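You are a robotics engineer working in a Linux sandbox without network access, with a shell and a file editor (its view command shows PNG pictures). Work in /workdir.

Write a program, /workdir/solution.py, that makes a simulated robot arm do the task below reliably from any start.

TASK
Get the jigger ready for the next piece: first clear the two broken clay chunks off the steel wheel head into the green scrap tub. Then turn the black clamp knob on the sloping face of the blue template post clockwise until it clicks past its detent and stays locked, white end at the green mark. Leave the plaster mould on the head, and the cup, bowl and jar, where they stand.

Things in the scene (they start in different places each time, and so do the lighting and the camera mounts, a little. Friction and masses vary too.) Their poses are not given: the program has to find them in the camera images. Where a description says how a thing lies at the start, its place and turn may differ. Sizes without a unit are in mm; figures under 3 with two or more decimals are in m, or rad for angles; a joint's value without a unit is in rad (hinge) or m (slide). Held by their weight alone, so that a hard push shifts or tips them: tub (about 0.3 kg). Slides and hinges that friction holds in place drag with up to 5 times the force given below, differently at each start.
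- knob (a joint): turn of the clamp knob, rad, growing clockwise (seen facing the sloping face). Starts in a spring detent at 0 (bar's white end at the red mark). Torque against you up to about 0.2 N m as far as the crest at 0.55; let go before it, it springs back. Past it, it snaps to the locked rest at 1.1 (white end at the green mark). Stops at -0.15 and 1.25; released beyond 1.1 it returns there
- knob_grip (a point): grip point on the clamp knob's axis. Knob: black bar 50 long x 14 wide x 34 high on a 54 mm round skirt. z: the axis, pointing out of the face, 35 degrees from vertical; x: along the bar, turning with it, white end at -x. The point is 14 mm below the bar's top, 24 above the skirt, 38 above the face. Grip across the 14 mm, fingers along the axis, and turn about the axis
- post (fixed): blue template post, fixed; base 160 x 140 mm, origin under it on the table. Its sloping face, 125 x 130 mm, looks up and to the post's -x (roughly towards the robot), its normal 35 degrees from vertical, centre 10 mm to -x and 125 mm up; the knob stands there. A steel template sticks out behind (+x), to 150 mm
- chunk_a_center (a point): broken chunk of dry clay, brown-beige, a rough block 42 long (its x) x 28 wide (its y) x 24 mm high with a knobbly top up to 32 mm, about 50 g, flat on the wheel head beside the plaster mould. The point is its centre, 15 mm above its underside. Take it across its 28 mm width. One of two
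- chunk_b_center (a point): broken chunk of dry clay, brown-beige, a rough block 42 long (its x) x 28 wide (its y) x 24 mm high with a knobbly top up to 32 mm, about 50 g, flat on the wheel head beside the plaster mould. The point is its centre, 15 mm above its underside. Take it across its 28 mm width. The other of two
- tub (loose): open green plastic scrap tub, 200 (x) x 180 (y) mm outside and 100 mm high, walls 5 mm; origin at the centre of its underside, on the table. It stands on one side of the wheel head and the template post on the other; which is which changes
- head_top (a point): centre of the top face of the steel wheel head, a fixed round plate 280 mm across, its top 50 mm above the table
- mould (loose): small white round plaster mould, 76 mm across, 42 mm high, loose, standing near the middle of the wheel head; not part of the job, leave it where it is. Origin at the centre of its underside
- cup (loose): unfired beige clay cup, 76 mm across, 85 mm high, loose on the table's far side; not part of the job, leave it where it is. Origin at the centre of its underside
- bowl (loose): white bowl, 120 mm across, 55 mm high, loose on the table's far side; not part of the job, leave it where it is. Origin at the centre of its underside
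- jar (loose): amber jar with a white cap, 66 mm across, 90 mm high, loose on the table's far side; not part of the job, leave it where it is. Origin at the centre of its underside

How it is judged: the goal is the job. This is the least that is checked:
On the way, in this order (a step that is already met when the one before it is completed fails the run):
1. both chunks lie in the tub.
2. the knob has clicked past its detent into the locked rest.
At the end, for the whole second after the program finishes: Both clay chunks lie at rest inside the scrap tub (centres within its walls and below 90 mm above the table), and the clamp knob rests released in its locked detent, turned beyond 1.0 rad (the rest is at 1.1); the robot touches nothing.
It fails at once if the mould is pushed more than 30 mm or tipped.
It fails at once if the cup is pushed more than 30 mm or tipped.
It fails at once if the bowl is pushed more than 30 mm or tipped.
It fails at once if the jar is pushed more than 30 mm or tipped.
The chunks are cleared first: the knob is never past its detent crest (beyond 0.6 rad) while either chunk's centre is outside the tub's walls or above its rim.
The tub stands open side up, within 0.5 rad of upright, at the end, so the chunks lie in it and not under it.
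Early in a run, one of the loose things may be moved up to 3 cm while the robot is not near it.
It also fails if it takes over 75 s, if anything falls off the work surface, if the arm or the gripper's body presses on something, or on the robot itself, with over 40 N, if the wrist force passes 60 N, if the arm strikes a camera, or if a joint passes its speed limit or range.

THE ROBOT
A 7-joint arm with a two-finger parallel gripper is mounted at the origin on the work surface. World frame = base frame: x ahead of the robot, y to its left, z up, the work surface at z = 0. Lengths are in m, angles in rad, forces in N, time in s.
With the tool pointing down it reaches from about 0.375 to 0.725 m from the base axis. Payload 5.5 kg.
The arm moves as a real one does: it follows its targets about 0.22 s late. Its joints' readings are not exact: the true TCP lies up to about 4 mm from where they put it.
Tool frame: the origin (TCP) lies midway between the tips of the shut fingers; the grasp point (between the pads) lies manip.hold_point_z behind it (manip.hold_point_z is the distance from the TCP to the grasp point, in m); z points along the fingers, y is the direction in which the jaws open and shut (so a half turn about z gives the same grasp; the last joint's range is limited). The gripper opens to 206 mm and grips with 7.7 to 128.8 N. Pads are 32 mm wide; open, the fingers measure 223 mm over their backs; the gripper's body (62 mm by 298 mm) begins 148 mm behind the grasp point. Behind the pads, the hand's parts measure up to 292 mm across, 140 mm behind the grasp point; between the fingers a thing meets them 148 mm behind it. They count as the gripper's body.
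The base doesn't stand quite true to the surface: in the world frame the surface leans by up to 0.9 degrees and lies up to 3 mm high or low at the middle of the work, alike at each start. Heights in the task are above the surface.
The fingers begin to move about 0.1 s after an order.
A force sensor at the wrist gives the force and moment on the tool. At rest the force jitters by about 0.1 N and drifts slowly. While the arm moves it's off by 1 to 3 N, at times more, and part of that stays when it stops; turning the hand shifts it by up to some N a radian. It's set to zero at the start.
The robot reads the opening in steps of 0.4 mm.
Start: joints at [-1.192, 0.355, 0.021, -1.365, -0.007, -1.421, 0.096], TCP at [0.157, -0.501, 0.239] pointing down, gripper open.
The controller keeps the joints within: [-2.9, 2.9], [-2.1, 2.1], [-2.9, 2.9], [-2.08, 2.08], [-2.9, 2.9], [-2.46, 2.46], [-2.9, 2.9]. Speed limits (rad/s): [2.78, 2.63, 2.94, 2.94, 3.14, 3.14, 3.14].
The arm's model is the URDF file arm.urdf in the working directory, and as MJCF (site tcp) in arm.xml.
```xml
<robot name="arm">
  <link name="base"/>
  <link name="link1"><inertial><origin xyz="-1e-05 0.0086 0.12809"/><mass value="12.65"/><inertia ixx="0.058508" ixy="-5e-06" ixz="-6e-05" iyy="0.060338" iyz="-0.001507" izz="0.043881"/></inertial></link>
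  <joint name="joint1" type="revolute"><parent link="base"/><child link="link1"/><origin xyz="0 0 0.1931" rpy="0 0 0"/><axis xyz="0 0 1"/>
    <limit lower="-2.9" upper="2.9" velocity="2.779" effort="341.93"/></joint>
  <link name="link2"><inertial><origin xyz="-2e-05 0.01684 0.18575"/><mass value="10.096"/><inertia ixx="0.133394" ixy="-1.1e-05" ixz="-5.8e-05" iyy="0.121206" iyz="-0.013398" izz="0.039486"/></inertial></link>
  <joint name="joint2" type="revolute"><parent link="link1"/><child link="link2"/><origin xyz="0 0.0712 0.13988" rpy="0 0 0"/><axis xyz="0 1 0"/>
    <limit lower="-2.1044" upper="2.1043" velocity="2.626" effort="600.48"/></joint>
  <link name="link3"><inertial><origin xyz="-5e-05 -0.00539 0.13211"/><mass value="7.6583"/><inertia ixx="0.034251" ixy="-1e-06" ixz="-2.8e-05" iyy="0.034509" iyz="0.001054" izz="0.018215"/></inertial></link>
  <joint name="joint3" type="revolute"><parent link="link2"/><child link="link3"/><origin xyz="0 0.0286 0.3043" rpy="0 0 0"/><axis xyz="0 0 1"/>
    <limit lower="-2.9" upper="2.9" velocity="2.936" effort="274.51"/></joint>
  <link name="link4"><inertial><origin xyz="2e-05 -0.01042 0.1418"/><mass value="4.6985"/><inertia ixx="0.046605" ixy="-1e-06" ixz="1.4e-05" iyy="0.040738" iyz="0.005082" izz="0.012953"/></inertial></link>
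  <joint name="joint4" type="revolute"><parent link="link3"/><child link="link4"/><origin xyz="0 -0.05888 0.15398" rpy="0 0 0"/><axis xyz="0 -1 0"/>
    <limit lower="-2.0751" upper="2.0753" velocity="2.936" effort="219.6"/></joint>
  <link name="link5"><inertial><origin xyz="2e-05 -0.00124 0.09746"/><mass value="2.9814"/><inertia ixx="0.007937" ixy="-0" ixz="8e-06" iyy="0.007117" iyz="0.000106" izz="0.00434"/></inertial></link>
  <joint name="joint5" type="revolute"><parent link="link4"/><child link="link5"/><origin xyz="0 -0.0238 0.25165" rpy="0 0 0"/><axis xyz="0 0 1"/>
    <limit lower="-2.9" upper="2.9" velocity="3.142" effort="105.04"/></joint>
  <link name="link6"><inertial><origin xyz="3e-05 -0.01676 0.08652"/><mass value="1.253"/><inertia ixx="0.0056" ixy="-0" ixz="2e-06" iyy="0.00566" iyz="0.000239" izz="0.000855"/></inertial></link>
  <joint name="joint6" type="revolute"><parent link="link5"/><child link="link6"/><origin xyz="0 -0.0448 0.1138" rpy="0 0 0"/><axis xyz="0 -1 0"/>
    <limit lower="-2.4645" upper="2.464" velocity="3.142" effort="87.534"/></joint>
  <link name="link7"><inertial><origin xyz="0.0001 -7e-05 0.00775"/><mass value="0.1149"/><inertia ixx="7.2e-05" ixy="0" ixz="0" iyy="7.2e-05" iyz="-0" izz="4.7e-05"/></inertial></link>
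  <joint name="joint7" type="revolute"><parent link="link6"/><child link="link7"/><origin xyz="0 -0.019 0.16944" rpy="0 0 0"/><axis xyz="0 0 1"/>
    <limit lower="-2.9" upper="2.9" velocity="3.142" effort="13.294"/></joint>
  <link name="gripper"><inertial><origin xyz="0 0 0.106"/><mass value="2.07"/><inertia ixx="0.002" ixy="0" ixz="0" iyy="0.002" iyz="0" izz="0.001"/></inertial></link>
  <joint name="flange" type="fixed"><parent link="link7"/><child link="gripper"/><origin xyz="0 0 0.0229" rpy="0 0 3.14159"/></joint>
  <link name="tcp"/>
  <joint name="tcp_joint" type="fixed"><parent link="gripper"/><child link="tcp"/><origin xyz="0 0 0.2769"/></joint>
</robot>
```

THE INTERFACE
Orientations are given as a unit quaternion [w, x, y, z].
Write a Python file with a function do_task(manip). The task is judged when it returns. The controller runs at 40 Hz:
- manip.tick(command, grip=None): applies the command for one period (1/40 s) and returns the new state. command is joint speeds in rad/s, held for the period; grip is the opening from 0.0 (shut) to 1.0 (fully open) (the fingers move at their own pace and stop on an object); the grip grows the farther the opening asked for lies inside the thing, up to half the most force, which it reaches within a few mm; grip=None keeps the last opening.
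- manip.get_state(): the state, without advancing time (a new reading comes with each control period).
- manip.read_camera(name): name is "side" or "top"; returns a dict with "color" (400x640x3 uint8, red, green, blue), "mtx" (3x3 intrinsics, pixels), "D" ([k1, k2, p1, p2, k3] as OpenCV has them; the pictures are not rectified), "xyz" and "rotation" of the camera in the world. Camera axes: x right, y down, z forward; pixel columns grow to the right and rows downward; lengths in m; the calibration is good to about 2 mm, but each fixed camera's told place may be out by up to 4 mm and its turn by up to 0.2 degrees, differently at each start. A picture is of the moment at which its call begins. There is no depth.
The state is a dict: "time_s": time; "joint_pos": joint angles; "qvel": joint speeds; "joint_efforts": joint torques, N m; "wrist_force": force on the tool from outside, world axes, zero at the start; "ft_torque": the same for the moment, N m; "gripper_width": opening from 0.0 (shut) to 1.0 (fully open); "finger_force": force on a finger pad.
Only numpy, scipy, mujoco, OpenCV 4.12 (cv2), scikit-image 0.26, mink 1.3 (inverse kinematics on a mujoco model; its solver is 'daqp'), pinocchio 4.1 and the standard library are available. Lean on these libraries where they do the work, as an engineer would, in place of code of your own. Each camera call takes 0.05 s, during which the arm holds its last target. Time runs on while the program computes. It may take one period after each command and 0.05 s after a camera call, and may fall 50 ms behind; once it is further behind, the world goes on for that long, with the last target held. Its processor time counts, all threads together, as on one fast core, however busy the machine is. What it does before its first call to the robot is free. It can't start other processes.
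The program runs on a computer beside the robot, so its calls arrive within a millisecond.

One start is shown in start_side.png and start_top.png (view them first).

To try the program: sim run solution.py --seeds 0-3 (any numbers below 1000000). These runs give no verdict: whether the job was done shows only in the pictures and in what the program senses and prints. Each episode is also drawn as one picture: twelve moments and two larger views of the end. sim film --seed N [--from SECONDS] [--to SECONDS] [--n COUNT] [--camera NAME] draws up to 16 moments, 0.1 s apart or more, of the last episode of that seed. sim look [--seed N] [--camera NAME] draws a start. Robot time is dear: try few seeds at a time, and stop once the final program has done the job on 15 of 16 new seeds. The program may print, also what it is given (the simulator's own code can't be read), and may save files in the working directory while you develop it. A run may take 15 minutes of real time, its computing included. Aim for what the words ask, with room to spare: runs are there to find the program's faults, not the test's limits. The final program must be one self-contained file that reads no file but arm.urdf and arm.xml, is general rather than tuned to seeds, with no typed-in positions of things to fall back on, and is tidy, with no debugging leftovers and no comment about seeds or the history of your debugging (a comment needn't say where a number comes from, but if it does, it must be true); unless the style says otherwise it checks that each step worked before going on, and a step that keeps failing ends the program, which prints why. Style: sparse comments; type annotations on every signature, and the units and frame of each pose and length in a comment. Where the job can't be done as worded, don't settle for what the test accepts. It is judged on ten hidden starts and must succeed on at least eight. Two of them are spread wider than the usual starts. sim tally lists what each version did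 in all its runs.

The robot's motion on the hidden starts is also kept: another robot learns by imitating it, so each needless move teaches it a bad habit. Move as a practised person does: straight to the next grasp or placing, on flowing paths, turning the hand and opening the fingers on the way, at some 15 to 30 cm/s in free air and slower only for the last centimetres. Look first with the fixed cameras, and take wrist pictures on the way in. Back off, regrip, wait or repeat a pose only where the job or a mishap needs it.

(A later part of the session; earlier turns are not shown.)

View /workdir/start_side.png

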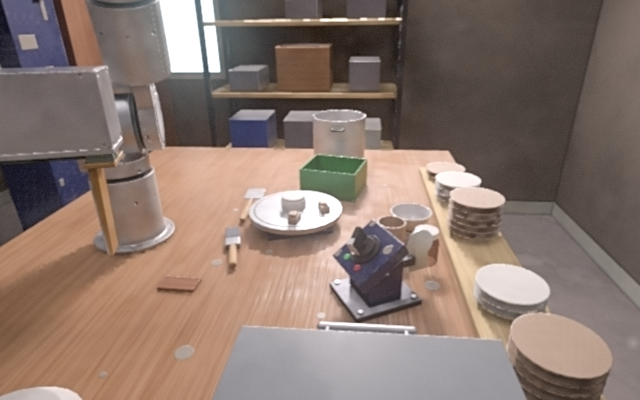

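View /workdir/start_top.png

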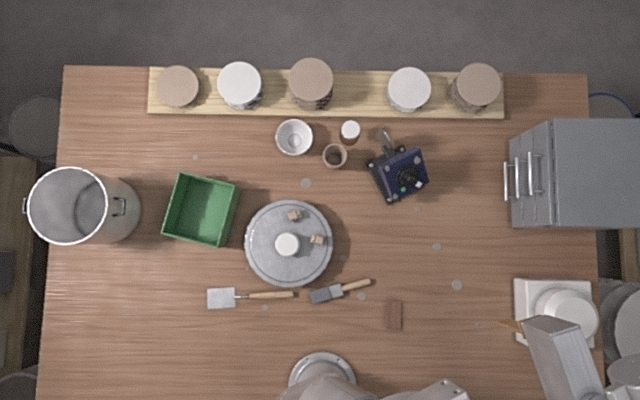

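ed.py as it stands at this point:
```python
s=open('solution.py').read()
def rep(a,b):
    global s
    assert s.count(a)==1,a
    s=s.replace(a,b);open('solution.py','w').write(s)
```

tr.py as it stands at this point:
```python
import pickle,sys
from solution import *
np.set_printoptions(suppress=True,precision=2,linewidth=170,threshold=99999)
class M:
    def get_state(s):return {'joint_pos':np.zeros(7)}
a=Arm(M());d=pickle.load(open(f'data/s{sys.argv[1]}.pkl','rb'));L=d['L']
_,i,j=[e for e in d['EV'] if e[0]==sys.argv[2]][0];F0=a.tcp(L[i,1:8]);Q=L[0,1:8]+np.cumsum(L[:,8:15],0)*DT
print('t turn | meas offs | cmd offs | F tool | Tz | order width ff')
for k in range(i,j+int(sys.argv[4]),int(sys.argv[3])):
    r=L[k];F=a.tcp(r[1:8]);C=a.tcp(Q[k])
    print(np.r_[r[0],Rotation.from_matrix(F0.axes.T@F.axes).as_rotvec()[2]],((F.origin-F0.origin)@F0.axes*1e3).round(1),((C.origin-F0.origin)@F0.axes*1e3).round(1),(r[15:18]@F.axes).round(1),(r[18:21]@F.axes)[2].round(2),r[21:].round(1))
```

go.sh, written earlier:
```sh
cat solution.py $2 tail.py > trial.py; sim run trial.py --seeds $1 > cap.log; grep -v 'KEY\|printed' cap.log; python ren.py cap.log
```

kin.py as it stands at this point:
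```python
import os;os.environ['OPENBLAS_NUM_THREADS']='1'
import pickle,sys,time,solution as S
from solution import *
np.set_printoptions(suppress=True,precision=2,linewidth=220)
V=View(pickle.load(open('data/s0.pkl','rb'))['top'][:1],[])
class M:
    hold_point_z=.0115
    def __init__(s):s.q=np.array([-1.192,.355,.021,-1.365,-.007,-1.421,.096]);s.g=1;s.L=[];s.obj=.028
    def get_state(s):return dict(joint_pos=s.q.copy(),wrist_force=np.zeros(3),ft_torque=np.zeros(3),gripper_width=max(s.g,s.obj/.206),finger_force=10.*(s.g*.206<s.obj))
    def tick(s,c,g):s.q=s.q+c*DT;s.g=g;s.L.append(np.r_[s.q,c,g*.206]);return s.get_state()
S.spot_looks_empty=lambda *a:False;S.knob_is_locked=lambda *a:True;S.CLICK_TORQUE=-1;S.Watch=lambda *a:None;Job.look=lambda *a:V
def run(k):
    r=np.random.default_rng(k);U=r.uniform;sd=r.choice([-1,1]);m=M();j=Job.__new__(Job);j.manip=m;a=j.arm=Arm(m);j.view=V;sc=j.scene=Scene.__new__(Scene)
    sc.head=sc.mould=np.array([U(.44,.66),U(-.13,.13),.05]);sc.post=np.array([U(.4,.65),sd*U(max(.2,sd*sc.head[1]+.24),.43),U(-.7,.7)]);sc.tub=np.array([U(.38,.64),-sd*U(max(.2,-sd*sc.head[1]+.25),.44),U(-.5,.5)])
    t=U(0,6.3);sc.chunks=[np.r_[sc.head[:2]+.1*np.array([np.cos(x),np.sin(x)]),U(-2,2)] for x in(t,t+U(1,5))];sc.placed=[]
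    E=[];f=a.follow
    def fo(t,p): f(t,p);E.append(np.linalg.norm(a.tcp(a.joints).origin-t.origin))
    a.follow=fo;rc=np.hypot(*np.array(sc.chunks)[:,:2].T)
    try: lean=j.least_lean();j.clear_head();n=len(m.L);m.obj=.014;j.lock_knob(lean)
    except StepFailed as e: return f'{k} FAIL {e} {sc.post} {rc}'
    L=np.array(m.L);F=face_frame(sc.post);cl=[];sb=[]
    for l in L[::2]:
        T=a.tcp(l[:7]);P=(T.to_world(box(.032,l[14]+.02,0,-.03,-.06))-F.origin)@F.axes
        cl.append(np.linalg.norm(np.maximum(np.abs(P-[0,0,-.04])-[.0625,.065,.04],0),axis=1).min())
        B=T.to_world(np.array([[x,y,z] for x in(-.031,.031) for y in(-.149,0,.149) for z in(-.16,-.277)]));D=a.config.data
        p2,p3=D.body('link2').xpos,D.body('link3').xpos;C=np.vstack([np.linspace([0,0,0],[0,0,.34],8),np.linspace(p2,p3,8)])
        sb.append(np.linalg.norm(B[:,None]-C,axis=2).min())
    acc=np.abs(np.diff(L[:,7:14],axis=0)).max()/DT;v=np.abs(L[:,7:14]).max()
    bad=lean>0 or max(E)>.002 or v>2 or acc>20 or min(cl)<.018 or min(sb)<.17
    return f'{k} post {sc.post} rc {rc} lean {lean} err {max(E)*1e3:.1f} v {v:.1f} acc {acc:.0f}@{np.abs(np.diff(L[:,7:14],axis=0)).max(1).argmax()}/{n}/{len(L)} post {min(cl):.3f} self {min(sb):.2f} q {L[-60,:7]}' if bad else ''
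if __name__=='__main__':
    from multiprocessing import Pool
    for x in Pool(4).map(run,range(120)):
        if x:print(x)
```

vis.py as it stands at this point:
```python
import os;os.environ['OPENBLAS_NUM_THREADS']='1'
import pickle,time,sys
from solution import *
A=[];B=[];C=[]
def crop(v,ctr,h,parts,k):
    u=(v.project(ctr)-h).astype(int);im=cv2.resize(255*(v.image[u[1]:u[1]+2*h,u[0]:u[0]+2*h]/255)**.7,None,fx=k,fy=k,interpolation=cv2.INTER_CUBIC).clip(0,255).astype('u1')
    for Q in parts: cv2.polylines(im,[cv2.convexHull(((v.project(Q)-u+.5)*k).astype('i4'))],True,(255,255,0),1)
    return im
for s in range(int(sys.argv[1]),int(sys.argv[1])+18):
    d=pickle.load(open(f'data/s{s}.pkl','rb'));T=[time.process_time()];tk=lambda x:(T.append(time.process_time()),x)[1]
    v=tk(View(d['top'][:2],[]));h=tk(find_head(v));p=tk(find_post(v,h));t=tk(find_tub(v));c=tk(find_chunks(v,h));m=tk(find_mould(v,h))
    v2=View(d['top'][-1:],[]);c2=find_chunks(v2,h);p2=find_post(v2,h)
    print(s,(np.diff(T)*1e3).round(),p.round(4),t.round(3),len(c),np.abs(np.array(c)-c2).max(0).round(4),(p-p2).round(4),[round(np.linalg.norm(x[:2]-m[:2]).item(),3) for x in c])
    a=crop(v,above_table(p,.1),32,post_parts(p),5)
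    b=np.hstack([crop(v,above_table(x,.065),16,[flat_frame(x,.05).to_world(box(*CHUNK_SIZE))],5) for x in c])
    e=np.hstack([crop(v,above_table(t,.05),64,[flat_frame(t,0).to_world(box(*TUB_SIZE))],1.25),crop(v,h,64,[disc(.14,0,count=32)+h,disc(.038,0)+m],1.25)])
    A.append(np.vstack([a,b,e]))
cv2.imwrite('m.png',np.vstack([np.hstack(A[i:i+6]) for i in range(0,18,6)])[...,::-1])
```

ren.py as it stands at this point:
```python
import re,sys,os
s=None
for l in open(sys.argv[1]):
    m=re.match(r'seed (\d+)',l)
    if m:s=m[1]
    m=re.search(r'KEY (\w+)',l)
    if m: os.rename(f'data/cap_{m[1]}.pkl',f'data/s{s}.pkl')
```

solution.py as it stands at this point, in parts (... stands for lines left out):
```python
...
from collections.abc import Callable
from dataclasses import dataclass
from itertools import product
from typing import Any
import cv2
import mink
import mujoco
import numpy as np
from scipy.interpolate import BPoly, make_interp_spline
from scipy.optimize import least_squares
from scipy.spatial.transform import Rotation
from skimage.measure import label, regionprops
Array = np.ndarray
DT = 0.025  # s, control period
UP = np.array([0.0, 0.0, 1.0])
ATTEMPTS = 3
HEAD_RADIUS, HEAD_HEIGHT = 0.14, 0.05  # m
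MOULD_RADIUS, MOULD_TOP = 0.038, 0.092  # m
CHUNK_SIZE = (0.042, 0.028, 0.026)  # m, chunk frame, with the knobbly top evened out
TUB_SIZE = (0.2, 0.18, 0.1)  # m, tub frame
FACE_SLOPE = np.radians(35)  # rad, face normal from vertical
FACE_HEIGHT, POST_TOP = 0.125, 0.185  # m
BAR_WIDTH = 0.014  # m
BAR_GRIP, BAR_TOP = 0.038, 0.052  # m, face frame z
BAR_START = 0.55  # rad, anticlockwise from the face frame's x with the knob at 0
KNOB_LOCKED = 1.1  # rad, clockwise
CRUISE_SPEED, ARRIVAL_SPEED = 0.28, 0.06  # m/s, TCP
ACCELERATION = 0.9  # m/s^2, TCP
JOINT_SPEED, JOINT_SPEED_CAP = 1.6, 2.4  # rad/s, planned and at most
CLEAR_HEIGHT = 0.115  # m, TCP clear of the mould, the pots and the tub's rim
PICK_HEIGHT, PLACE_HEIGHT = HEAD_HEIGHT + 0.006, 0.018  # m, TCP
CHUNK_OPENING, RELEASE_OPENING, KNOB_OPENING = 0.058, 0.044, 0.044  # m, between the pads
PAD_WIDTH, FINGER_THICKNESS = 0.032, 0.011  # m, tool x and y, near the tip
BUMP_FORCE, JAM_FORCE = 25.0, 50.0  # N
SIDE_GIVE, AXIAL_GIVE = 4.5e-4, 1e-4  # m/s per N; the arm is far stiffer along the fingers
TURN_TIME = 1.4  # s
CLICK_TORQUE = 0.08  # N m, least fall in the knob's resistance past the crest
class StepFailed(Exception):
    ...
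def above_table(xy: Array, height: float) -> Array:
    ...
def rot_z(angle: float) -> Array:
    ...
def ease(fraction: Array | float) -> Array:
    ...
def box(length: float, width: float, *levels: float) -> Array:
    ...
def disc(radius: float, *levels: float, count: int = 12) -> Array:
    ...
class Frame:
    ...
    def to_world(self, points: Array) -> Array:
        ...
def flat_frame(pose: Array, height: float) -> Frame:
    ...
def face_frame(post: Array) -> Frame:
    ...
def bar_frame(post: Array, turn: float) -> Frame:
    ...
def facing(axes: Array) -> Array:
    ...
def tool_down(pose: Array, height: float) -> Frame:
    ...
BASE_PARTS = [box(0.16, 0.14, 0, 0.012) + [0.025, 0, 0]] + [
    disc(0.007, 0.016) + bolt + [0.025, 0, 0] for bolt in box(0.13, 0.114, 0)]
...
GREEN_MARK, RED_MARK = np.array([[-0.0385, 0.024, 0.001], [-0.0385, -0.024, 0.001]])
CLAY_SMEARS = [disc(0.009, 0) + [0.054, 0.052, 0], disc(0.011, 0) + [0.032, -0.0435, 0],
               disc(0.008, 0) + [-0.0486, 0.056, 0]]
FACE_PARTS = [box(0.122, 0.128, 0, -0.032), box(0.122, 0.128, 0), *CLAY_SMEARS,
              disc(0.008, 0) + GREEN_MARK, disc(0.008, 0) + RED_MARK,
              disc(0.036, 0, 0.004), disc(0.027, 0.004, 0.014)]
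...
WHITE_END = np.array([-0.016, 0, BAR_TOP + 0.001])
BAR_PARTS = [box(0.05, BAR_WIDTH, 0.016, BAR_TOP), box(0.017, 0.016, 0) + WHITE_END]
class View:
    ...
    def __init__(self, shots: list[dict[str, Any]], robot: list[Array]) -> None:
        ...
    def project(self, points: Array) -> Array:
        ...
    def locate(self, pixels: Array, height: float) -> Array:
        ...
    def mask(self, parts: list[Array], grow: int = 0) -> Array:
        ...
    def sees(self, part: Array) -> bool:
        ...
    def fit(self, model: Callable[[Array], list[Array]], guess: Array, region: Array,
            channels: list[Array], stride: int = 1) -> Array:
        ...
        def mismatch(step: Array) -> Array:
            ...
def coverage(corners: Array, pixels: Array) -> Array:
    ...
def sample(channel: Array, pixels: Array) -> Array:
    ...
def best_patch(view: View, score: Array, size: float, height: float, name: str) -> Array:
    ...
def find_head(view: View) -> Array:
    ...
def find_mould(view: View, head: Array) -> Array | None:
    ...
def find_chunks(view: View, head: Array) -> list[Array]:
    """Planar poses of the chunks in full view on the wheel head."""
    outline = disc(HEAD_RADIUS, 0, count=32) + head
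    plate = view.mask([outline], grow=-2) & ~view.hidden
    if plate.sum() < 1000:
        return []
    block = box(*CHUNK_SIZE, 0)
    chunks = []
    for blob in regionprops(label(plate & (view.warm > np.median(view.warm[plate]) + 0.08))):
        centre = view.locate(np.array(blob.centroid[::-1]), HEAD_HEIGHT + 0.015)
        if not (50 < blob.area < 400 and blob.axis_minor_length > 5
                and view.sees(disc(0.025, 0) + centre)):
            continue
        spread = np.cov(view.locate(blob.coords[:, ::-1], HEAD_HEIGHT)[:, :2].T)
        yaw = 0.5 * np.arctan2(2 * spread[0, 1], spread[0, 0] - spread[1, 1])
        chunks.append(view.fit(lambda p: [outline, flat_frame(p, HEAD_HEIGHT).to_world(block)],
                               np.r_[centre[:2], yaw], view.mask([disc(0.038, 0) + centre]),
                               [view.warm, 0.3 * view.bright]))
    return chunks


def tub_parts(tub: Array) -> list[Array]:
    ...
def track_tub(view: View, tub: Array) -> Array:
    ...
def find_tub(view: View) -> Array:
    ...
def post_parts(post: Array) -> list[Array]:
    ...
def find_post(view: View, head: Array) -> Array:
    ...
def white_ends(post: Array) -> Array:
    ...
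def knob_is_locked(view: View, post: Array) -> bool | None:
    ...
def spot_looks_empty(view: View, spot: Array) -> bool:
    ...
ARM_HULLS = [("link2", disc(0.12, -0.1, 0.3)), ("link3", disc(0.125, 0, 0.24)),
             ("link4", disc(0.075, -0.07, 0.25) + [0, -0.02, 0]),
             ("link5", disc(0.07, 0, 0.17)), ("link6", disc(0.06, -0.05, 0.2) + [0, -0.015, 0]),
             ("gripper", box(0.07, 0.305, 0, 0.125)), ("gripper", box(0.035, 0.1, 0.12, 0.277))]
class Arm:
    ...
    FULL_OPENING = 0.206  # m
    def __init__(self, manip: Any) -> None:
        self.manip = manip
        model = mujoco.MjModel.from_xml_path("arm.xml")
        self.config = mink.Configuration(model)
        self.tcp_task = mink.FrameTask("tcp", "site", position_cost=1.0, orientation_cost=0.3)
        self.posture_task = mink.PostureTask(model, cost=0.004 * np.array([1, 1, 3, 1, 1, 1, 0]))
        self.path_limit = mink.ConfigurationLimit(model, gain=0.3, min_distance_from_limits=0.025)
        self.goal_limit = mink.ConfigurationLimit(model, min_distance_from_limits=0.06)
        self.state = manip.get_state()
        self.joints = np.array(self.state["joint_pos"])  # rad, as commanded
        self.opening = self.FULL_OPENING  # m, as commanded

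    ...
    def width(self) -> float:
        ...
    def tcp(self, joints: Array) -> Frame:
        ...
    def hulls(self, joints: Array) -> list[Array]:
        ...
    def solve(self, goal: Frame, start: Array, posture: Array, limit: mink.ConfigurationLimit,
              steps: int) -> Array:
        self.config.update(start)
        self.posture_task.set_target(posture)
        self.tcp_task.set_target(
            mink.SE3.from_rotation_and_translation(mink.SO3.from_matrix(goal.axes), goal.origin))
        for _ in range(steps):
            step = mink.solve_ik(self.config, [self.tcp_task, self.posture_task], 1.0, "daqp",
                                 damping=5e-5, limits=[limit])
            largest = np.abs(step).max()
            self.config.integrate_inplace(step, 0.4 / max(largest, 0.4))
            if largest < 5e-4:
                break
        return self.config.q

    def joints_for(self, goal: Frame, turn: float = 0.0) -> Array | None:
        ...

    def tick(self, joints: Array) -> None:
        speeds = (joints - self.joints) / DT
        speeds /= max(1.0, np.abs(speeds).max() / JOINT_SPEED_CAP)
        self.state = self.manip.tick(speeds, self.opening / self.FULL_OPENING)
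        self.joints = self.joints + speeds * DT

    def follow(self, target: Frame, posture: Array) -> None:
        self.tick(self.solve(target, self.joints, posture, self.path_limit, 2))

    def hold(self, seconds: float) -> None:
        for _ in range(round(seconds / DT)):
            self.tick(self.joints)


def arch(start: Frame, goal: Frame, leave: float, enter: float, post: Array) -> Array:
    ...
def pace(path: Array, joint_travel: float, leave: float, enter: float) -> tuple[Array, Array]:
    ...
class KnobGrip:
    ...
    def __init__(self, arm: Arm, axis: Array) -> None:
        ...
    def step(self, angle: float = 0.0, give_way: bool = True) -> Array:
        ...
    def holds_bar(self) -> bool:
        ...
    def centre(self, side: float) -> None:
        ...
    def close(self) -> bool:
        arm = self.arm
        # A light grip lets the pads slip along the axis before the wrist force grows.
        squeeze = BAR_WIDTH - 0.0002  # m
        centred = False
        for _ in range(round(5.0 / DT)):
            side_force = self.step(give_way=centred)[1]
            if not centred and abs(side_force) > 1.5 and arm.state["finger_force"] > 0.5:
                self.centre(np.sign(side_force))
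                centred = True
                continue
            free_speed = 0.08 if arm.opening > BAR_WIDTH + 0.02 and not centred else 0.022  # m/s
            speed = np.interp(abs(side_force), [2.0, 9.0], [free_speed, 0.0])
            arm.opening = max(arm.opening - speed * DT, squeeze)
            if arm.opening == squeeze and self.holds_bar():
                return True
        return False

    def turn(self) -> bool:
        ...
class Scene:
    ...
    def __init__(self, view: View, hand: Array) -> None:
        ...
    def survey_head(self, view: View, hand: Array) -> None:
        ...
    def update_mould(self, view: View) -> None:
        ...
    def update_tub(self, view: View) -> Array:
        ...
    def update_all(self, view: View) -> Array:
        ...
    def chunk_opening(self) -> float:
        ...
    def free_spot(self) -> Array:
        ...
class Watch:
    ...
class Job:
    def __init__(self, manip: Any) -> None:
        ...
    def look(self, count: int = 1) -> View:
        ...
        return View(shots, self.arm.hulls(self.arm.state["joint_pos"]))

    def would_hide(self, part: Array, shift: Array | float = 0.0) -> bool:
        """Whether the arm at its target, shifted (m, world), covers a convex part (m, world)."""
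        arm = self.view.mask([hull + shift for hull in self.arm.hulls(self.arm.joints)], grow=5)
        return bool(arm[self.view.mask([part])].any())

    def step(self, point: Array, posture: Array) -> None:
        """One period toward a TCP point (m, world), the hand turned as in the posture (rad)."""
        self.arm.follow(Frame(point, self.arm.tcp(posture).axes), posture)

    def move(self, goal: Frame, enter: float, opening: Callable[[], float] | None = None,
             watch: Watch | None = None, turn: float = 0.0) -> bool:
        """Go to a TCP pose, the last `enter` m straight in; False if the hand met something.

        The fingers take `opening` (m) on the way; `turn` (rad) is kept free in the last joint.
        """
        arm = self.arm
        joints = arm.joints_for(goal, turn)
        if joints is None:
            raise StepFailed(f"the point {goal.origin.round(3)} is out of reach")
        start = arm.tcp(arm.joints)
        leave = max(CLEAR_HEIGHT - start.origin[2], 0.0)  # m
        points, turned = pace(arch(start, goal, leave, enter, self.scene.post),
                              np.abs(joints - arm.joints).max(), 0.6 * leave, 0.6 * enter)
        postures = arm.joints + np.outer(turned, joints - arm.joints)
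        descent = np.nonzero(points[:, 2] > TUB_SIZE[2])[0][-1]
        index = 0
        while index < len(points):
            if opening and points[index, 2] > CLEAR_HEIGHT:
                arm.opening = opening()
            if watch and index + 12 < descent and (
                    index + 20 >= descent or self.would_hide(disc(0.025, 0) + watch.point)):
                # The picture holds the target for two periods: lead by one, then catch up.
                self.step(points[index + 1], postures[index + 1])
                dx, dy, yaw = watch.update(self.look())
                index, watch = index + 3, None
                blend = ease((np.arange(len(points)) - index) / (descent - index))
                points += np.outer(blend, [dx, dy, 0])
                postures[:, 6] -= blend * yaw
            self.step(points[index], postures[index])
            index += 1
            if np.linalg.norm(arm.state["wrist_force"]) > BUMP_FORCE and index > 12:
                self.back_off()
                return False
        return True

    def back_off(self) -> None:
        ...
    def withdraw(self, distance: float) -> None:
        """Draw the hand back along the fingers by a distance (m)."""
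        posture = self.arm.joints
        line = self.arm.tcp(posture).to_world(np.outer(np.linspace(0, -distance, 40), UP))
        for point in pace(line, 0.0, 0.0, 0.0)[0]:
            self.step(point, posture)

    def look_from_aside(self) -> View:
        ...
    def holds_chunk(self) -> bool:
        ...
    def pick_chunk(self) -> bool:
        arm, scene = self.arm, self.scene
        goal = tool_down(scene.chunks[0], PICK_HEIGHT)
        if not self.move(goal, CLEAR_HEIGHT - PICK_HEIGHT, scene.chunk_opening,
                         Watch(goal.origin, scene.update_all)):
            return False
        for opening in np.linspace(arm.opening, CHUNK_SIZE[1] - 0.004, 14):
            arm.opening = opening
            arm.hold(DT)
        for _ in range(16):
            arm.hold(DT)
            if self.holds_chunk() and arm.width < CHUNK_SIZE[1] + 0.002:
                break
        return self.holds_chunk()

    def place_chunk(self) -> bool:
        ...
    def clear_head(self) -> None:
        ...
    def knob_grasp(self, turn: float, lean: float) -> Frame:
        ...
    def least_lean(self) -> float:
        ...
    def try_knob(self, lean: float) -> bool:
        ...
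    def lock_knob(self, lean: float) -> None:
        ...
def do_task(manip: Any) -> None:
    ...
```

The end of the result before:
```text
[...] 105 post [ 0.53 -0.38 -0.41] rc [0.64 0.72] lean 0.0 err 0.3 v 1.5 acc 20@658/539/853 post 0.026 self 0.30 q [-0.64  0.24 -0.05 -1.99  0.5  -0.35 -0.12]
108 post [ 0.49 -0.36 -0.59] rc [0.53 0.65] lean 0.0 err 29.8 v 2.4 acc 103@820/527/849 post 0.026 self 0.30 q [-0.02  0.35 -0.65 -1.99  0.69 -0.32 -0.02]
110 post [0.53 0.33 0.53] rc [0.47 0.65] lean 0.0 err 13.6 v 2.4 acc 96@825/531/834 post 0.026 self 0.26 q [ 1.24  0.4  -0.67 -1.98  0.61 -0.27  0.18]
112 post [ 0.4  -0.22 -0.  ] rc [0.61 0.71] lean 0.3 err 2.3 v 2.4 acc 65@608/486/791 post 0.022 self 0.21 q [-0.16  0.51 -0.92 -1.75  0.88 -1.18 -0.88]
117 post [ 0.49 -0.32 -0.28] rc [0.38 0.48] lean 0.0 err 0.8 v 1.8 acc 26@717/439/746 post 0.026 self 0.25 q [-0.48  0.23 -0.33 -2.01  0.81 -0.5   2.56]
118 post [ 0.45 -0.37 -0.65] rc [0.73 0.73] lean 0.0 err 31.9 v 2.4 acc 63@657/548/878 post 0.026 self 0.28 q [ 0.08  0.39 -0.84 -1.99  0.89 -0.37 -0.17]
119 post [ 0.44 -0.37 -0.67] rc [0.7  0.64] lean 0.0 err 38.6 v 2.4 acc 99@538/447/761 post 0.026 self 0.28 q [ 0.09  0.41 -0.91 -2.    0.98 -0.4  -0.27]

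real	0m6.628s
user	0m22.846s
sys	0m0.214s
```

```bash
cd /workdir; python - <<'E'
from ed import *
rep('''              steps: int) -> Array:
        self.config.update(start)
''','''              steps: int, slack: float = 0.0) -> Array:
        """Joints (rad) for a TCP pose; with slack (0 to 1) the hand's turn yields to the posture."""
        self.config.update(start)
        self.tcp_task.set_orientation_cost(1 / np.interp(slack, [0, 1], [1 / 0.3, 1 / 0.015]))
''')
rep('''posture: Array) -> None:
        self.tick(self.solve(target, self.joints, posture, self.path_limit, 2))''','''posture: Array, slack: float = 0.0) -> None:
        self.tick(self.solve(target, self.joints, posture, self.path_limit, 2, slack))''')
rep('''posture: Array) -> None:
        """One period toward a TCP point (m, world), the hand turned as in the posture (rad)."""
        self.arm.follow(Frame(point, self.arm.tcp(posture).axes), posture)''','''posture: Array, from_work: float = 0.0) -> None:
        """One period toward a TCP point (m, world), the hand turned as in the posture (rad).

        Farther from the work (m) the hand may tilt, which keeps the elbow off its limit.
        """
        slack = float(ease((from_work - 0.01) / 0.1))
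        self.arm.follow(Frame(point, self.arm.tcp(posture).axes), posture, slack)''')
rep('''        descent = np''','''        from_work = np.linalg.norm(points[:, None] - points[[0, -1]], axis=2).min(axis=1)  # m
        descent = np''')
rep("postures[index + 1])","postures[index + 1], from_work[index + 1])")
rep("postures[index])","postures[index], from_work[index])")
rep("self.step(point, posture)\n","self.step(point, posture, np.linalg.norm(point - line[0]))\n")
rep("gain=0.3,","gain=0.1,")
rep("limits=0.06","limits=0.08")
E
sed -i 's/def fo(t,p): f(t,p)/def fo(t,p,*x): f(t,p,*x)/' kin.py; python kin.py
```

```text
19 post [0.42 0.27 0.31] rc [0.74 0.61] lean 0.2 err 0.2 v 1.8 acc 28@713/444/748 post 0.023 self 0.24 q [ 1.65  0.37 -1.01 -2.04  0.51 -0.49  0.57]
52 post [0.4  0.35 0.66] rc [0.66 0.53] lean 0.1 err 0.2 v 1.5 acc 17@678/422/711 post 0.025 self 0.28 q [ 1.65  0.52 -1.13 -1.98  1.04 -0.59 -0.2 ]
79 post [ 0.41 -0.22 -0.52] rc [0.39 0.56] lean 0.3 err 0.1 v 1.1 acc 10@694/436/738 post 0.022 self 0.29 q [ 0.24  0.34 -0.98 -1.94  0.73 -0.8  -0.09]
89 post [0.4  0.37 0.56] rc [0.67 0.55] lean 0.1 err 0.1 v 1.5 acc 15@801/523/835 post 0.025 self 0.28 q [ 1.72  0.47 -0.99 -1.99  0.73 -0.44  0.28]
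94 post [ 0.41 -0.28 -0.33] rc [0.71 0.53] lean 0.2 err 0.2 v 1.5 acc 12@642/505/824 post 0.023 self 0.25 q [-0.05  0.46 -1.01 -1.87  0.97 -0.94 -0.66]
104 post [0.43 0.29 0.36] rc [0.66 0.69] lean 0.2 err 0.1 v 1.6 acc 17@717/447/755 post 0.023 self 0.27 q [ 1.48  0.32 -0.85 -2.02  0.43 -0.49  0.55]
112 post [ 0.4  -0.22 -0.  ] rc [0.61 0.71] lean 0.3 err 0.2 v 1.4 acc 13@612/486/793 post 0.022 self 0.21 q [-0.14  0.55 -0.98 -1.74  0.92 -1.22 -0.92]
```

```bash
cd /workdir; sh go.sh 22,23,26,27,28 | grep -v 'drawn'; python tr.py 23 close 3 60 | sed -n '6,$p'
```

```text
seed 22: ran (20.74 s, 0.17 s of it while the program computed)
  peaks (forces smoothed over 0.04 s; joint_speed as a share of its limit): {'wrist_N': 26.53, 'joint_speed': 0.35}
      chunks [[0.623, 0.208, 1.136], [0.536, 0.017, 0.126]] mould [0.561 0.125]
      tub shift [-0. -0.  5.] hidden 0.00
      chunks [[0.623, 0.208, 1.135], [0.536, 0.016, 0.125]] mould [0.561 0.125]
    pick_chunk True t=3.82 Fmax=2.6 w,f [28.   7.8]
      tub shift [ 17. -11.  -2.] hidden 0.18
    place_chunk True t=6.77 Fmax=16.7 w,f [29.5  0. ]
      tub shift [  1.   3. -30.] hidden 0.50
      chunks [[0.622, 0.207, 1.13]] mould [0.561 0.125]
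    pick_chunk True t=9.27 Fmax=4.3 w,f [28.   7.9]
      tub shift [0. 0. 0.] hidden 0.97
    place_chunk True t=11.32 Fmax=13.6 w,f [29.5  0. ]
    centre None t=16.17 Fmax=25.9 w,f [17.   2.3]
    close True t=16.42 Fmax=25.9 w,f [15.5  3.3]
    turn True t=17.94 Fmax=30.2 w,f [14. 10.]
    knob_is_locked True t=19.34 Fmax=0.5 w,f [43.8  0. ]
    Both chunks are in the tub and the knob is locked.
seed 23: ran (22.01 s, 0.21 s of it while the program computed)
  peaks (forces smoothed over 0.04 s; joint_speed as a share of its limit): {'wrist_N': 20.96, 'joint_speed': 0.38}
      chunks [[0.663, -0.014, 0.365], [0.551, -0.14, -1.1]] mould [ 0.563 -0.045]
      tub shift [0. 0. 0.] hidden 0.69
      chunks [[0.663, -0.014, 0.409], [0.551, -0.139, -1.047]] mould [ 0.563 -0.045]
    pick_chunk True t=3.48 Fmax=3.3 w,f [28.   7.8]
      tub shift [ 11. -20. -11.] hidden 0.30
    place_chunk True t=5.98 Fmax=16.6 w,f [29.5  0. ]
      tub shift [0. 0. 0.] hidden 0.86
      chunks [[0.663, -0.013, 0.385]] mould [ 0.564 -0.046]
    pick_chunk True t=9.26 Fmax=4.2 w,f [28.   7.6]
      tub shift [-1. -1.  7.] hidden 0.15
    place_chunk True t=12.16 Fmax=12.0 w,f [29.5  0. ]
    centre None t=17.03 Fmax=14.1 w,f [24.2  0. ]
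    close True t=17.93 Fmax=21.5 w,f [14.   5.4]
    turn True t=19.46 Fmax=19.8 w,f [14.   8.3]
    knob_is_locked True t=20.61 Fmax=1.9 w,f [44.2  0. ]
    Both chunks are in the tub and the knob is locked.
seed 26: ran (22.47 s, 0.17 s of it while the program computed)
  peaks (forces smoothed over 0.04 s; joint_speed as a share of its limit): {'wrist_N': 16.65, 'joint_speed': 0.43}
      chunks [[0.674, -0.001, -0.242], [0.573, -0.095, -0.677]] mould [ 0.581 -0.   ]
      tub shift [ 0.  2. 16.] hidden 0.00
      chunks [[0.675, -0.001, -0.245], [0.574, -0.095, -0.728]] mould [ 0.581 -0.001]
    pick_chunk True t=3.60 Fmax=4.1 w,f [28.   7.9]
      tub shift [20. 11. -5.] hidden 0.12
    place_chunk True t=6.83 Fmax=16.4 w,f [29.5  0. ]
      tub shift [0. 0. 0.] hidden 0.98
      chunks [[0.673, -0.003, -0.279]] mould None
    pick_chunk True t=9.97 Fmax=3.5 w,f [28.   7.6]
      tub shift [-0. -4. -6.] hidden 0.17
    place_chunk True t=12.68 Fmax=14.8 w,f [29.5  0. ]
    centre None t=17.85 Fmax=15.2 w,f [17.4  1.3]
    close True t=18.23 Fmax=15.2 w,f [14.   8.2]
    turn True t=19.75 Fmax=17.8 w,f [14.   8.6]
    knob_is_locked True t=21.07 Fmax=0.3 w,f [44.2  0. ]
    Both chunks are in the tub and the knob is locked.
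seed 27: ran (23.11 s, 0.16 s of it while the program computed)
  peaks (forces smoothed over 0.04 s; joint_speed as a share of its limit): {'wrist_N': 31.89, 'joint_speed': 0.45}
      chunks [[0.518, -0.082, 0.214], [0.425, 0.099, 0.207]] mould [ 0.46  -0.003]
      tub shift [ 12. -25.   1.] hidden 0.00
      chunks [[0.518, -0.082, 0.186], [0.425, 0.099, 0.198]] mould [ 0.46  -0.002]
    pick_chunk True t=3.86 Fmax=3.4 w,f [28.   9.1]
      tub shift [ 1.  1. -5.] hidden 0.09
    place_chunk True t=7.43 Fmax=24.0 w,f [29.5  0. ]
      tub shift [0. 0. 0.] hidden 0.98
      chunks [[0.519, -0.083, 0.155]] mould [ 0.46  -0.002]
    pick_chunk True t=10.48 Fmax=3.8 w,f [28.   8.4]
      tub shift [-1. -0. 11.] hidden 0.14
    place_chunk True t=13.13 Fmax=16.9 w,f [29.5  0. ]
    centre None t=18.18 Fmax=13.1 w,f [22.3  0.7]
    close True t=19.03 Fmax=34.5 w,f [14.4  3.4]
    turn True t=20.56 Fmax=19.5 w,f [14.   9.6]
    knob_is_locked True t=21.71 Fmax=1.6 w,f [44.2  0. ]
    Both chunks are in the tub and the knob is locked.
seed 28: ran (21.76 s, 0.18 s of it while the program computed)
  peaks (forces smoothed over 0.04 s; joint_speed as a share of its limit): {'wrist_N': 22.83, 'joint_speed': 0.48}
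      chunks [[0.627, -0.057, -1.511], [0.552, -0.117, 0.207]] mould [ 0.538 -0.005]
      tub shift [0. 0. 0.] hidden 0.88
      chunks [[0.627, -0.057, -1.513], [0.552, -0.116, 0.21]] mould [ 0.539 -0.005]
    pick_chunk True t=3.51 Fmax=3.7 w,f [28.   8.1]
      tub shift [-18.  14.  -6.] hidden 0.14
    place_chunk True t=6.16 Fmax=15.6 w,f [29.5  0. ]
      tub shift [0. 0. 0.] hidden 0.84
      chunks [[0.627, -0.057, -1.535]] mould [ 0.538 -0.005]
    pick_chunk True t=9.33 Fmax=8.7 w,f [28.3 49.6]
      tub shift [-0. -0.  2.] hidden 0.19
    place_chunk True t=12.08 Fmax=13.6 w,f [29.8  0. ]
    centre None t=17.48 Fmax=17.1 w,f [14.   8.3]
    close True t=17.51 Fmax=17.1 w,f [14.   8.4]
    turn True t=19.03 Fmax=25.0 w,f [14.  12.1]
    knob_is_locked True t=20.36 Fmax=1.4 w,f [43.8  0. ]
    Both chunks are in the tub and the knob is locked.
5 run
[16.46 -0.  ] [-0.6  2.3  2.2] [0.4 1.5 3.5] [ 0.7 -0.9 -0.3] 0.02 [30.1 33.6  0. ]
[16.53 -0.  ] [-0.4  2.3  2.4] [0.4 1.5 3.5] [ 0.8 -1.2 -0.3] 0.04 [28.5 31.7  0. ]
[16.61 -0.  ] [-0.2  2.3  2.6] [0.4 1.5 3.5] [ 0.8 -1.1 -0.4] 0.02 [26.8 29.8  0. ]
[16.68 -0.  ] [-0.1  2.3  2.8] [0.4 1.5 3.5] [ 1.  -0.8 -0.2] 0.03 [25.2 28.3  0. ]
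[16.76 -0.  ] [-0.2  2.6  2.9] [0.4 2.2 3.5] [ 0.7  1.8 -3.1] -0.03 [24.1 26.4  1.5]
[16.83 -0.  ] [-0.2  3.3  2.9] [0.5 7.4 3.5] [ 1.6  6.8 -7.5] 0.02 [24.1 24.9  3.7]
[16.91 -0.  ] [0.1 3.6 3.4] [0.5 8.1 3.5] [ -1.9   8.8 -10.9] 0.04 [24.1 24.2  4.9]
[16.98 -0.  ] [0.6 3.8 4.5] [0.5 8.1 3.5] [ 0.9 -1.5 -0.3] 0.02 [24.1 24.2  0. ]
[17.06 -0.  ] [0.9 4.6 5.4] [0.5 8.1 3.5] [ 1.3 -1.2 -0.4] 0.02 [24.1 24.2  0.1]
[17.13 -0.  ] [0.4 5.2 5.7] [0.5 8.1 3.5] [ 1.2 -0.9 -0.7] 0.02 [22.5 24.2  0.1]
[17.21  0.  ] [-0.6  5.2  5.5] [0.5 8.1 3.5] [ 0.8 -1.3 -0.4] 0.04 [20.8 23.4  0. ]
[17.28  0.  ] [-1.3  5.6  5. ] [0.5 8.1 3.5] [ 0.4 -0.8 -0.5] 0.03 [19.2 21.9  0. ]
[17.36  0.  ] [-1.5  6.1  4.5] [0.5 8.1 3.5] [ 0.6 -0.8 -0.4] 0.03 [17.5 20.4  0. ]
[17.43 -0.  ] [-1.4  6.5  4.1] [0.5 8.1 3.5] [ 0.8 -1.1 -0.3] 0.04 [15.9 18.9  0. ]
[17.51 -0.  ] [-1.3  7.1  3.8] [0.5 8.1 3.5] [0.3 5.5 6.4] 0.0 [14.4 17.4  3.2]
[17.58 -0.  ] [-1.3  7.8  3.4] [0.5 8.4 3.6] [-0.4 12.2 13.7] 0.02 [14.2 15.5  6.4]
[17.66 -0.  ] [-1.3  8.3  3.3] [0.5 8.9 3.7] [-0.3 13.3 14.9] 0.04 [14.2 14.7  7.2]
[17.73 -0.  ] [-1.2  8.5  3.4] [0.5 9.3 3.8] [-0.8  8.7  7.7] 0.05 [14.2 14.4  4.9]
[17.81 -0.  ] [-1.3  8.6  3.4] [0.4 9.5 3.8] [ 0.6  3.1 -0.1] 0.04 [13.9 14.4  2.1]
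[17.88 -0.  ] [-1.3  8.7  3.5] [0.4 9.6 3.8] [ 0.6  1.4 -2.9] 0.05 [13.8 14.4  1.2]
[17.96 -0.  ] [-1.3  8.8  3.5] [0.4 9.7 3.7] [ 1.1  1.6 -4.8] 0.02 [13.8 14.   9. ]
[18.03 -0.  ] [-1.2  8.8  3.5] [0.4 9.7 3.7] [-2.1  0.3 -0.6] -0.03 [13.8 14.   9.1]
[18.11  0.  ] [-1.2  8.8  3.5] [0.3 9.7 3.7] [-4.2 -1.3 -1.4] -0.04 [13.8 14.   9. ]
[18.18  0.02] [-1.2  8.8  3.5] [0.2 9.7 3.7] [-5.2 -2.7 -4.3] -0.07 [13.8 14.   9. ]
[18.26  0.04] [-1.1  8.7  3.5] [0.  9.7 3.7] [-6.3 -4.8  0.5] -0.09 [13.8 14.   8.9]
[18.33  0.07] [-1.1  8.6  3.5] [-0.2  9.5  3.7] [-8.9 -7.2  2.5] -0.15 [13.8 14.   8.9]
[18.41  0.12] [-1.   8.4  3.5] [-0.5  9.3  3.7] [-12.5  -9.4   4.6] -0.19 [13.8 14.   9.1]
[18.48  0.18] [-0.9  8.1  3.5] [-0.9  9.   3.7] [-14.3 -12.5   5.6] -0.21 [13.8 14.   9.4]
[18.56  0.25] [-0.9  7.8  3.5] [-1.3  8.6  3.7] [-13.1 -12.8  -1.2] -0.23 [13.8 14.   9.6]
[18.63  0.32] [-0.8  7.4  3.5] [-1.6  8.2  3.7] [-11.2 -11.8  -0.9] -0.21 [13.8 14.   9.3]
[18.71  0.4 ] [-0.7  6.9  3.5] [-1.8  7.8  3.7] [ -8.6 -10.1  -2. ] -0.16 [13.8 14.   8.9]
[18.78  0.49] [-0.5  6.5  3.5] [-1.9  7.5  3.7] [-7.2 -9.4 -1. ] -0.13 [13.8 14.   8.8]
[18.86  0.57] [-0.3  6.   3.5] [-2.   7.2  3.7] [-5.5 -8.2  0.3] -0.04 [13.8 14.   8.8]
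[18.93  0.66] [-0.   5.6  3.5] [-2.   7.   3.7] [-3.1 -6.6  1.9] 0.02 [13.8 14.   8.9]
[19.01  0.74] [0.2 5.2 3.5] [-1.9  6.8  3.7] [-1.5 -5.8  3.8] 0.07 [13.8 14.   8.9]
[19.08  0.82] [0.5 4.9 3.5] [-1.9  6.8  3.7] [-1.8 -7.6  3.2] 0.08 [13.8 14.   8.6]
[19.16  0.89] [0.8 4.6 3.5] [-1.7  6.6  3.7] [-1.8 -9.4 -0.7] 0.06 [13.8 14.   8.6]
[19.23  0.96] [1.  4.4 3.5] [-1.5  6.5  3.7] [-1.9 -9.9  0.1] 0.04 [13.8 14.   8.4]
[19.31  1.01] [1.2 4.2 3.5] [-1.3  6.3  3.7] [ -1.2 -11.8   0.1] -0.01 [13.8 14.   8.3]
[19.38  1.05] [1.4 4.1 3.5] [-1.   6.2  3.8] [ -0.5 -12.4   2.6] -0.02 [13.8 14.   8.3]
```

```bash
cd /workdir; python - <<'E'
from ed import *
rep("CHUNK_SIZE[1] - 0.004, 14","CHUNK_SIZE[1] - 0.001, 13")
rep("[2.0, 9.0]","[1.5, 7.0]")
rep('''            if np.linalg.norm(arm.state["wrist_force"]) > BUMP_FORCE and index > 12:''','''            under_way = index * DT > 0.5
            if under_way and np.linalg.norm(arm.state["wrist_force"]) > BUMP_FORCE:''')
E
cat > inj.py <<'E'

_si=Scene.__init__
def _i(s,*a):
    _si(s,*a);c=s.chunks[0];d=np.array([np.cos(c[2]),np.sin(c[2]),0]);s.chunks[0]=c+.052*d*np.sign(d[:2]@(c[:2]-s.head[:2]))
Scene.__init__=_i
Job.least_lean=lambda s:.3
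_t=KnobGrip.turn;_n=[]
def _tt(s):
    if _n:return _t(s)
    _n.append(1)
    for f in np.linspace(0,1,20):s.step(.25*ease(f))
    return False
KnobGrip.turn=_tt
E
sh go.sh 29,30 inj.py | grep -v 'tub shift'
```

```text
seed 29: ran (41.0 s, 0.23 s of it while the program computed)
  peaks (forces smoothed over 0.04 s; joint_speed as a share of its limit): {'wrist_N': 26.6, 'joint_speed': 0.42}
      chunks [[0.684, 0.012, 0.349], [0.627, 0.176, -0.23]] mould [0.619 0.094]
      chunks [[0.684, 0.011, 0.352], [0.627, 0.175, -0.213]] mould [0.619 0.094]
    pick_chunk False t=4.72 Fmax=3.2 w,f [26.8  0. ]
      chunks [[0.684, 0.011, 0.349], [0.628, 0.175, -0.211]] mould [0.618 0.094]
      chunks [[0.684, 0.011, 0.353], [0.627, 0.175, -0.263]] mould [0.619 0.095]
    pick_chunk True t=11.60 Fmax=11.2 w,f [28.  18.1]
    place_chunk True t=14.85 Fmax=14.4 w,f [29.8  0. ]
      chunks [[0.684, 0.011, 0.351]] mould [0.618 0.095]
    pick_chunk True t=17.88 Fmax=9.0 w,f [28.  22.3]
    place_chunk True t=20.43 Fmax=13.3 w,f [29.8  0. ]
    centre None t=25.18 Fmax=10.3 w,f [20.8  0. ]
    close True t=25.70 Fmax=11.7 w,f [14.   6.8]
    turn False t=26.20 Fmax=25.0 w,f [14.   9.1]
    knob_is_locked False t=31.18 Fmax=1.8 w,f [43.8  0. ]
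    centre None t=36.02 Fmax=18.3 w,f [20.4  0.4]
    close True t=36.83 Fmax=27.2 w,f [14.   3.3]
    turn True t=38.35 Fmax=23.4 w,f [14.   8.5]
    knob_is_locked True t=39.60 Fmax=1.8 w,f [44.2  0. ]
    Both chunks are in the tub and the knob is locked.
seed 30: ran (38.28 s, 0.16 s of it while the program computed)
  peaks (forces smoothed over 0.04 s; joint_speed as a share of its limit): {'wrist_N': 28.27, 'joint_speed': 0.5}
      chunks [[0.601, -0.012, 1.363], [0.468, 0.113, 0.023]] mould [0.495 0.011]
      chunks [[0.601, -0.012, 1.377], [0.463, 0.109, 0.182]] mould [0.495 0.011]
    pick_chunk False t=4.31 Fmax=3.4 w,f [26.8  0. ]
      chunks [[0.601, -0.013, 1.474], [0.467, 0.113, 0.115]] mould [0.495 0.011]
      chunks [[0.601, -0.012, 1.416], [0.466, 0.112, 0.127]] mould [0.495 0.011]
    pick_chunk True t=10.33 Fmax=13.1 w,f [28.  24.8]
    place_chunk True t=12.66 Fmax=21.1 w,f [29.8  0. ]
      chunks [[0.601, -0.012, 1.416]] mould None
    pick_chunk True t=15.68 Fmax=11.9 w,f [28.  21.5]
    place_chunk True t=18.26 Fmax=16.2 w,f [29.8  0. ]
    centre None t=23.11 Fmax=33.4 w,f [14.4  4.4]
    close True t=23.26 Fmax=33.4 w,f [14.4  3.1]
    turn False t=23.76 Fmax=14.9 w,f [14.   8.9]
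    knob_is_locked False t=28.71 Fmax=0.9 w,f [43.8  0. ]
    centre None t=33.78 Fmax=19.2 w,f [14.   8.9]
    close True t=33.81 Fmax=19.2 w,f [14.   8.7]
    turn True t=35.33 Fmax=19.1 w,f [14.   9.4]
    knob_is_locked None t=36.88 Fmax=0.5 w,f [43.8  0. ]
    Both chunks are in the tub and the knob is locked.
seed 29 drawn, picture: /workdir/pics/film_38_29.png
seed 30 drawn, picture: /workdir/pics/film_38_30.png
2 run
```

```bash
cd /workdir; cat > ck.py <<'E'
import pickle,os,sys
import solution as S
from solution import *
class M:
    def get_state(s):return {'joint_pos':np.zeros(7)}
a=Arm(M());exec(open('vis.py').read().split('A=[];B=[];C=[]')[1].split('for s in')[0])
d=pickle.load(open('data/s30.pkl','rb'));h=find_head(View(d['top'],[]));I=[]
for t,q,c in [d['P'][i] for i in(0,2,3,5)]:
    v=View([c],a.hulls(q));P=[flat_frame(x,.05).to_world(box(*CHUNK_SIZE)) for x in find_chunks(v,h)];i1=crop(v,h,55,P,4)
    v.image=np.dstack([np.clip(60+500*v.warm,0,255)*(1-.5*v.hidden)]*3);I.append(np.vstack([i1,crop(v,h,55,P,4)]))
cv2.imwrite('m.png',np.hstack(I)[...,::-1])
E
python ck.py; python tr.py 30 place_chunk 1 0 | head -14
```

View /workdir/m.png

```text
t turn | meas offs | cmd offs | F tool | Tz | order width ff
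[10.36  0.  ] [0. 0. 0.] [-1.4  0.3  0.1] [ -2.6  -1.6 -20.8] 0.0 [27.  28.  36.3]
[10.43 -0.  ] [-0. -0.  0.] [-1.4  0.3 -3. ] [ -2.8  -1.7 -20.6] -0.01 [27.  28.  37.8]
[10.46 -0.  ] [ 0. -0. -0.] [-1.3  0.3 -5.5] [ -2.9  -1.8 -20.6] -0.0 [27.  28.  37.8]
[10.48 -0.  ] [-0. -0.  0.] [-1.3  0.3 -8.6] [ -2.8  -1.9 -20.7] -0.0 [27.  28.  37.8]
[10.51 -0.  ] [-0. -0.  0.] [ -1.3   0.3 -12.2] [ -2.8  -1.7 -20.7] 0.0 [27.  28.  37.8]
[10.53 -0.  ] [-0. -0.  0.] [ -1.3   0.3 -16.3] [ -2.5  -1.9 -20.5] -0.0 [27.  28.  37.8]
[10.56 -0.  ] [-0.1  0.  -0. ] [ -1.3   0.3 -21. ] [ 3.5 -0.5 -5.2] -0.01 [27. 28. 38.]
[10.58 -0.  ] [-0.8  0.2 -0.2] [ -1.3   0.4 -26.3] [0.1 0.5 2.7] -0.0 [27.  28.  37.8]
[10.61 -0.  ] [-2.1  0.5 -0.8] [ -1.3   0.4 -32.1] [0.3 0.6 3.1] 0.01 [27.  28.  37.8]
[10.63 -0.  ] [-3.5  0.8 -2. ] [ -1.3   0.5 -38.5] [-0.2  0.7  3.6] -0.0 [27.  28.  37.8]
[10.66 -0.  ] [-5.   1.2 -3.8] [ -1.3   0.5 -45.3] [-2.3  1.2  3.9] -0.01 [27.  28.  37.8]
[10.68  0.  ] [-6.1  1.5 -6.4] [ -1.3   0.6 -51.8] [-2.4  0.3  3.9] -0.01 [27.  28.  37.8]
[10.71  0.  ] [-6.6  1.7 -9.8] [ -1.3   0.6 -57.7] [-1.9  1.1  4.5] -0.01 [27.  28.  37.8]
Exception ignored on flushing sys.stdout:
BrokenPipeError: [Errno 32] Broken pipe
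```

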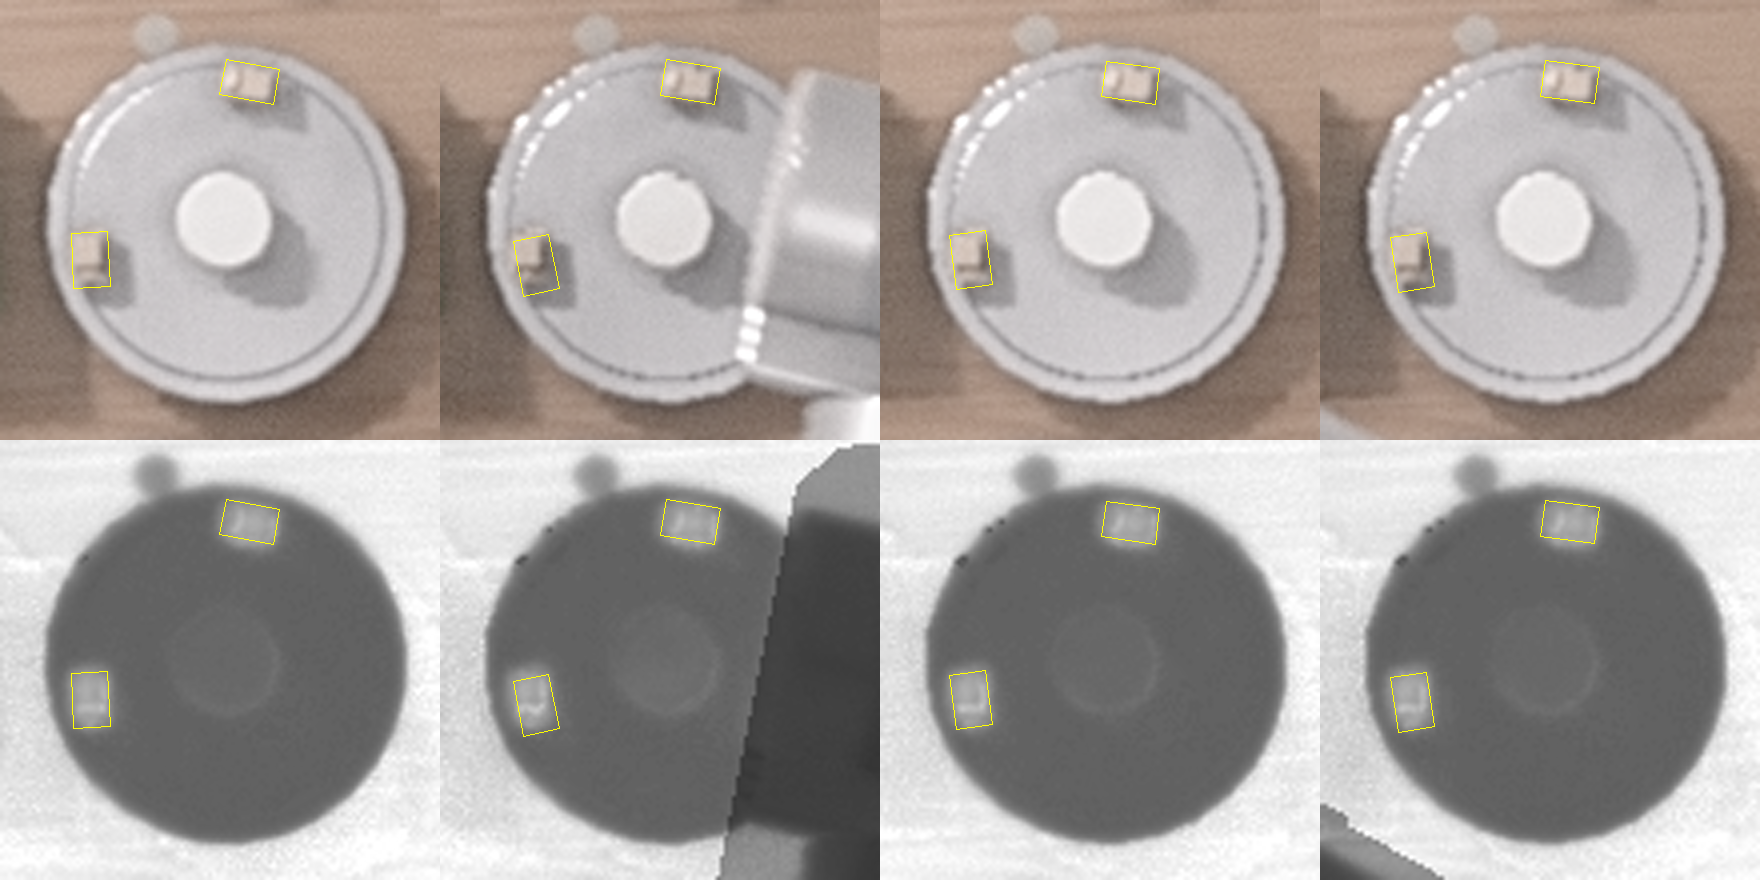

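```bash
cd /workdir; cat > ck2.py <<'E'
import pickle,os,types,sys,numpy as np
src=open('solution.py').read();R={}
class M:
    def get_state(s):return {'joint_pos':np.zeros(7)}
for w in (.3,.1,0.):
    S=types.ModuleType('S');sys.modules['S']=S;exec(src.replace('0.3 * view.bright',f'{w} * view.bright'),S.__dict__);a=S.Arm(M());E=[];R[w]=[]
    for s in range(31):
        d=pickle.load(open(f'data/s{s}.pkl','rb'));v=S.View(d['top'],[]);h=S.find_head(v);c0=S.find_chunks(v,h);assert len(c0)==2;R[w]+=c0
        for t,q,c in d.get('P',[])[2:]:
            for x in S.find_chunks(S.View([c],a.hulls(q)),h):
                e=min((x-y for y in c0),key=lambda e:np.hypot(*e[:2]));E.append([np.hypot(*e[:2])*1e3,abs(np.arctan(np.tan(e[2])))])
    print(w,len(E),np.mean(E,0).round(3),np.max(E,0).round(3))
for w in(.1,0.):
    D=np.array(R[w])-R[.3];D[:,2]=np.arctan(np.tan(D[:,2]));print(w,np.abs(D).mean(0).round(4),np.abs(D).max(0).round(4))
E
python ck2.py
```

```text
0.3 52 [0.645 0.031] [6.201 0.16 ]
0.1 52 [0.32 0.03] [0.912 0.13 ]
0.0 52 [0.31  0.031] [0.934 0.146]
0.1 [0.0005 0.0011 0.0281] [0.0019 0.0029 0.1672]
0.0 [0.0006 0.0012 0.0338] [0.0022 0.0032 0.2002]
```

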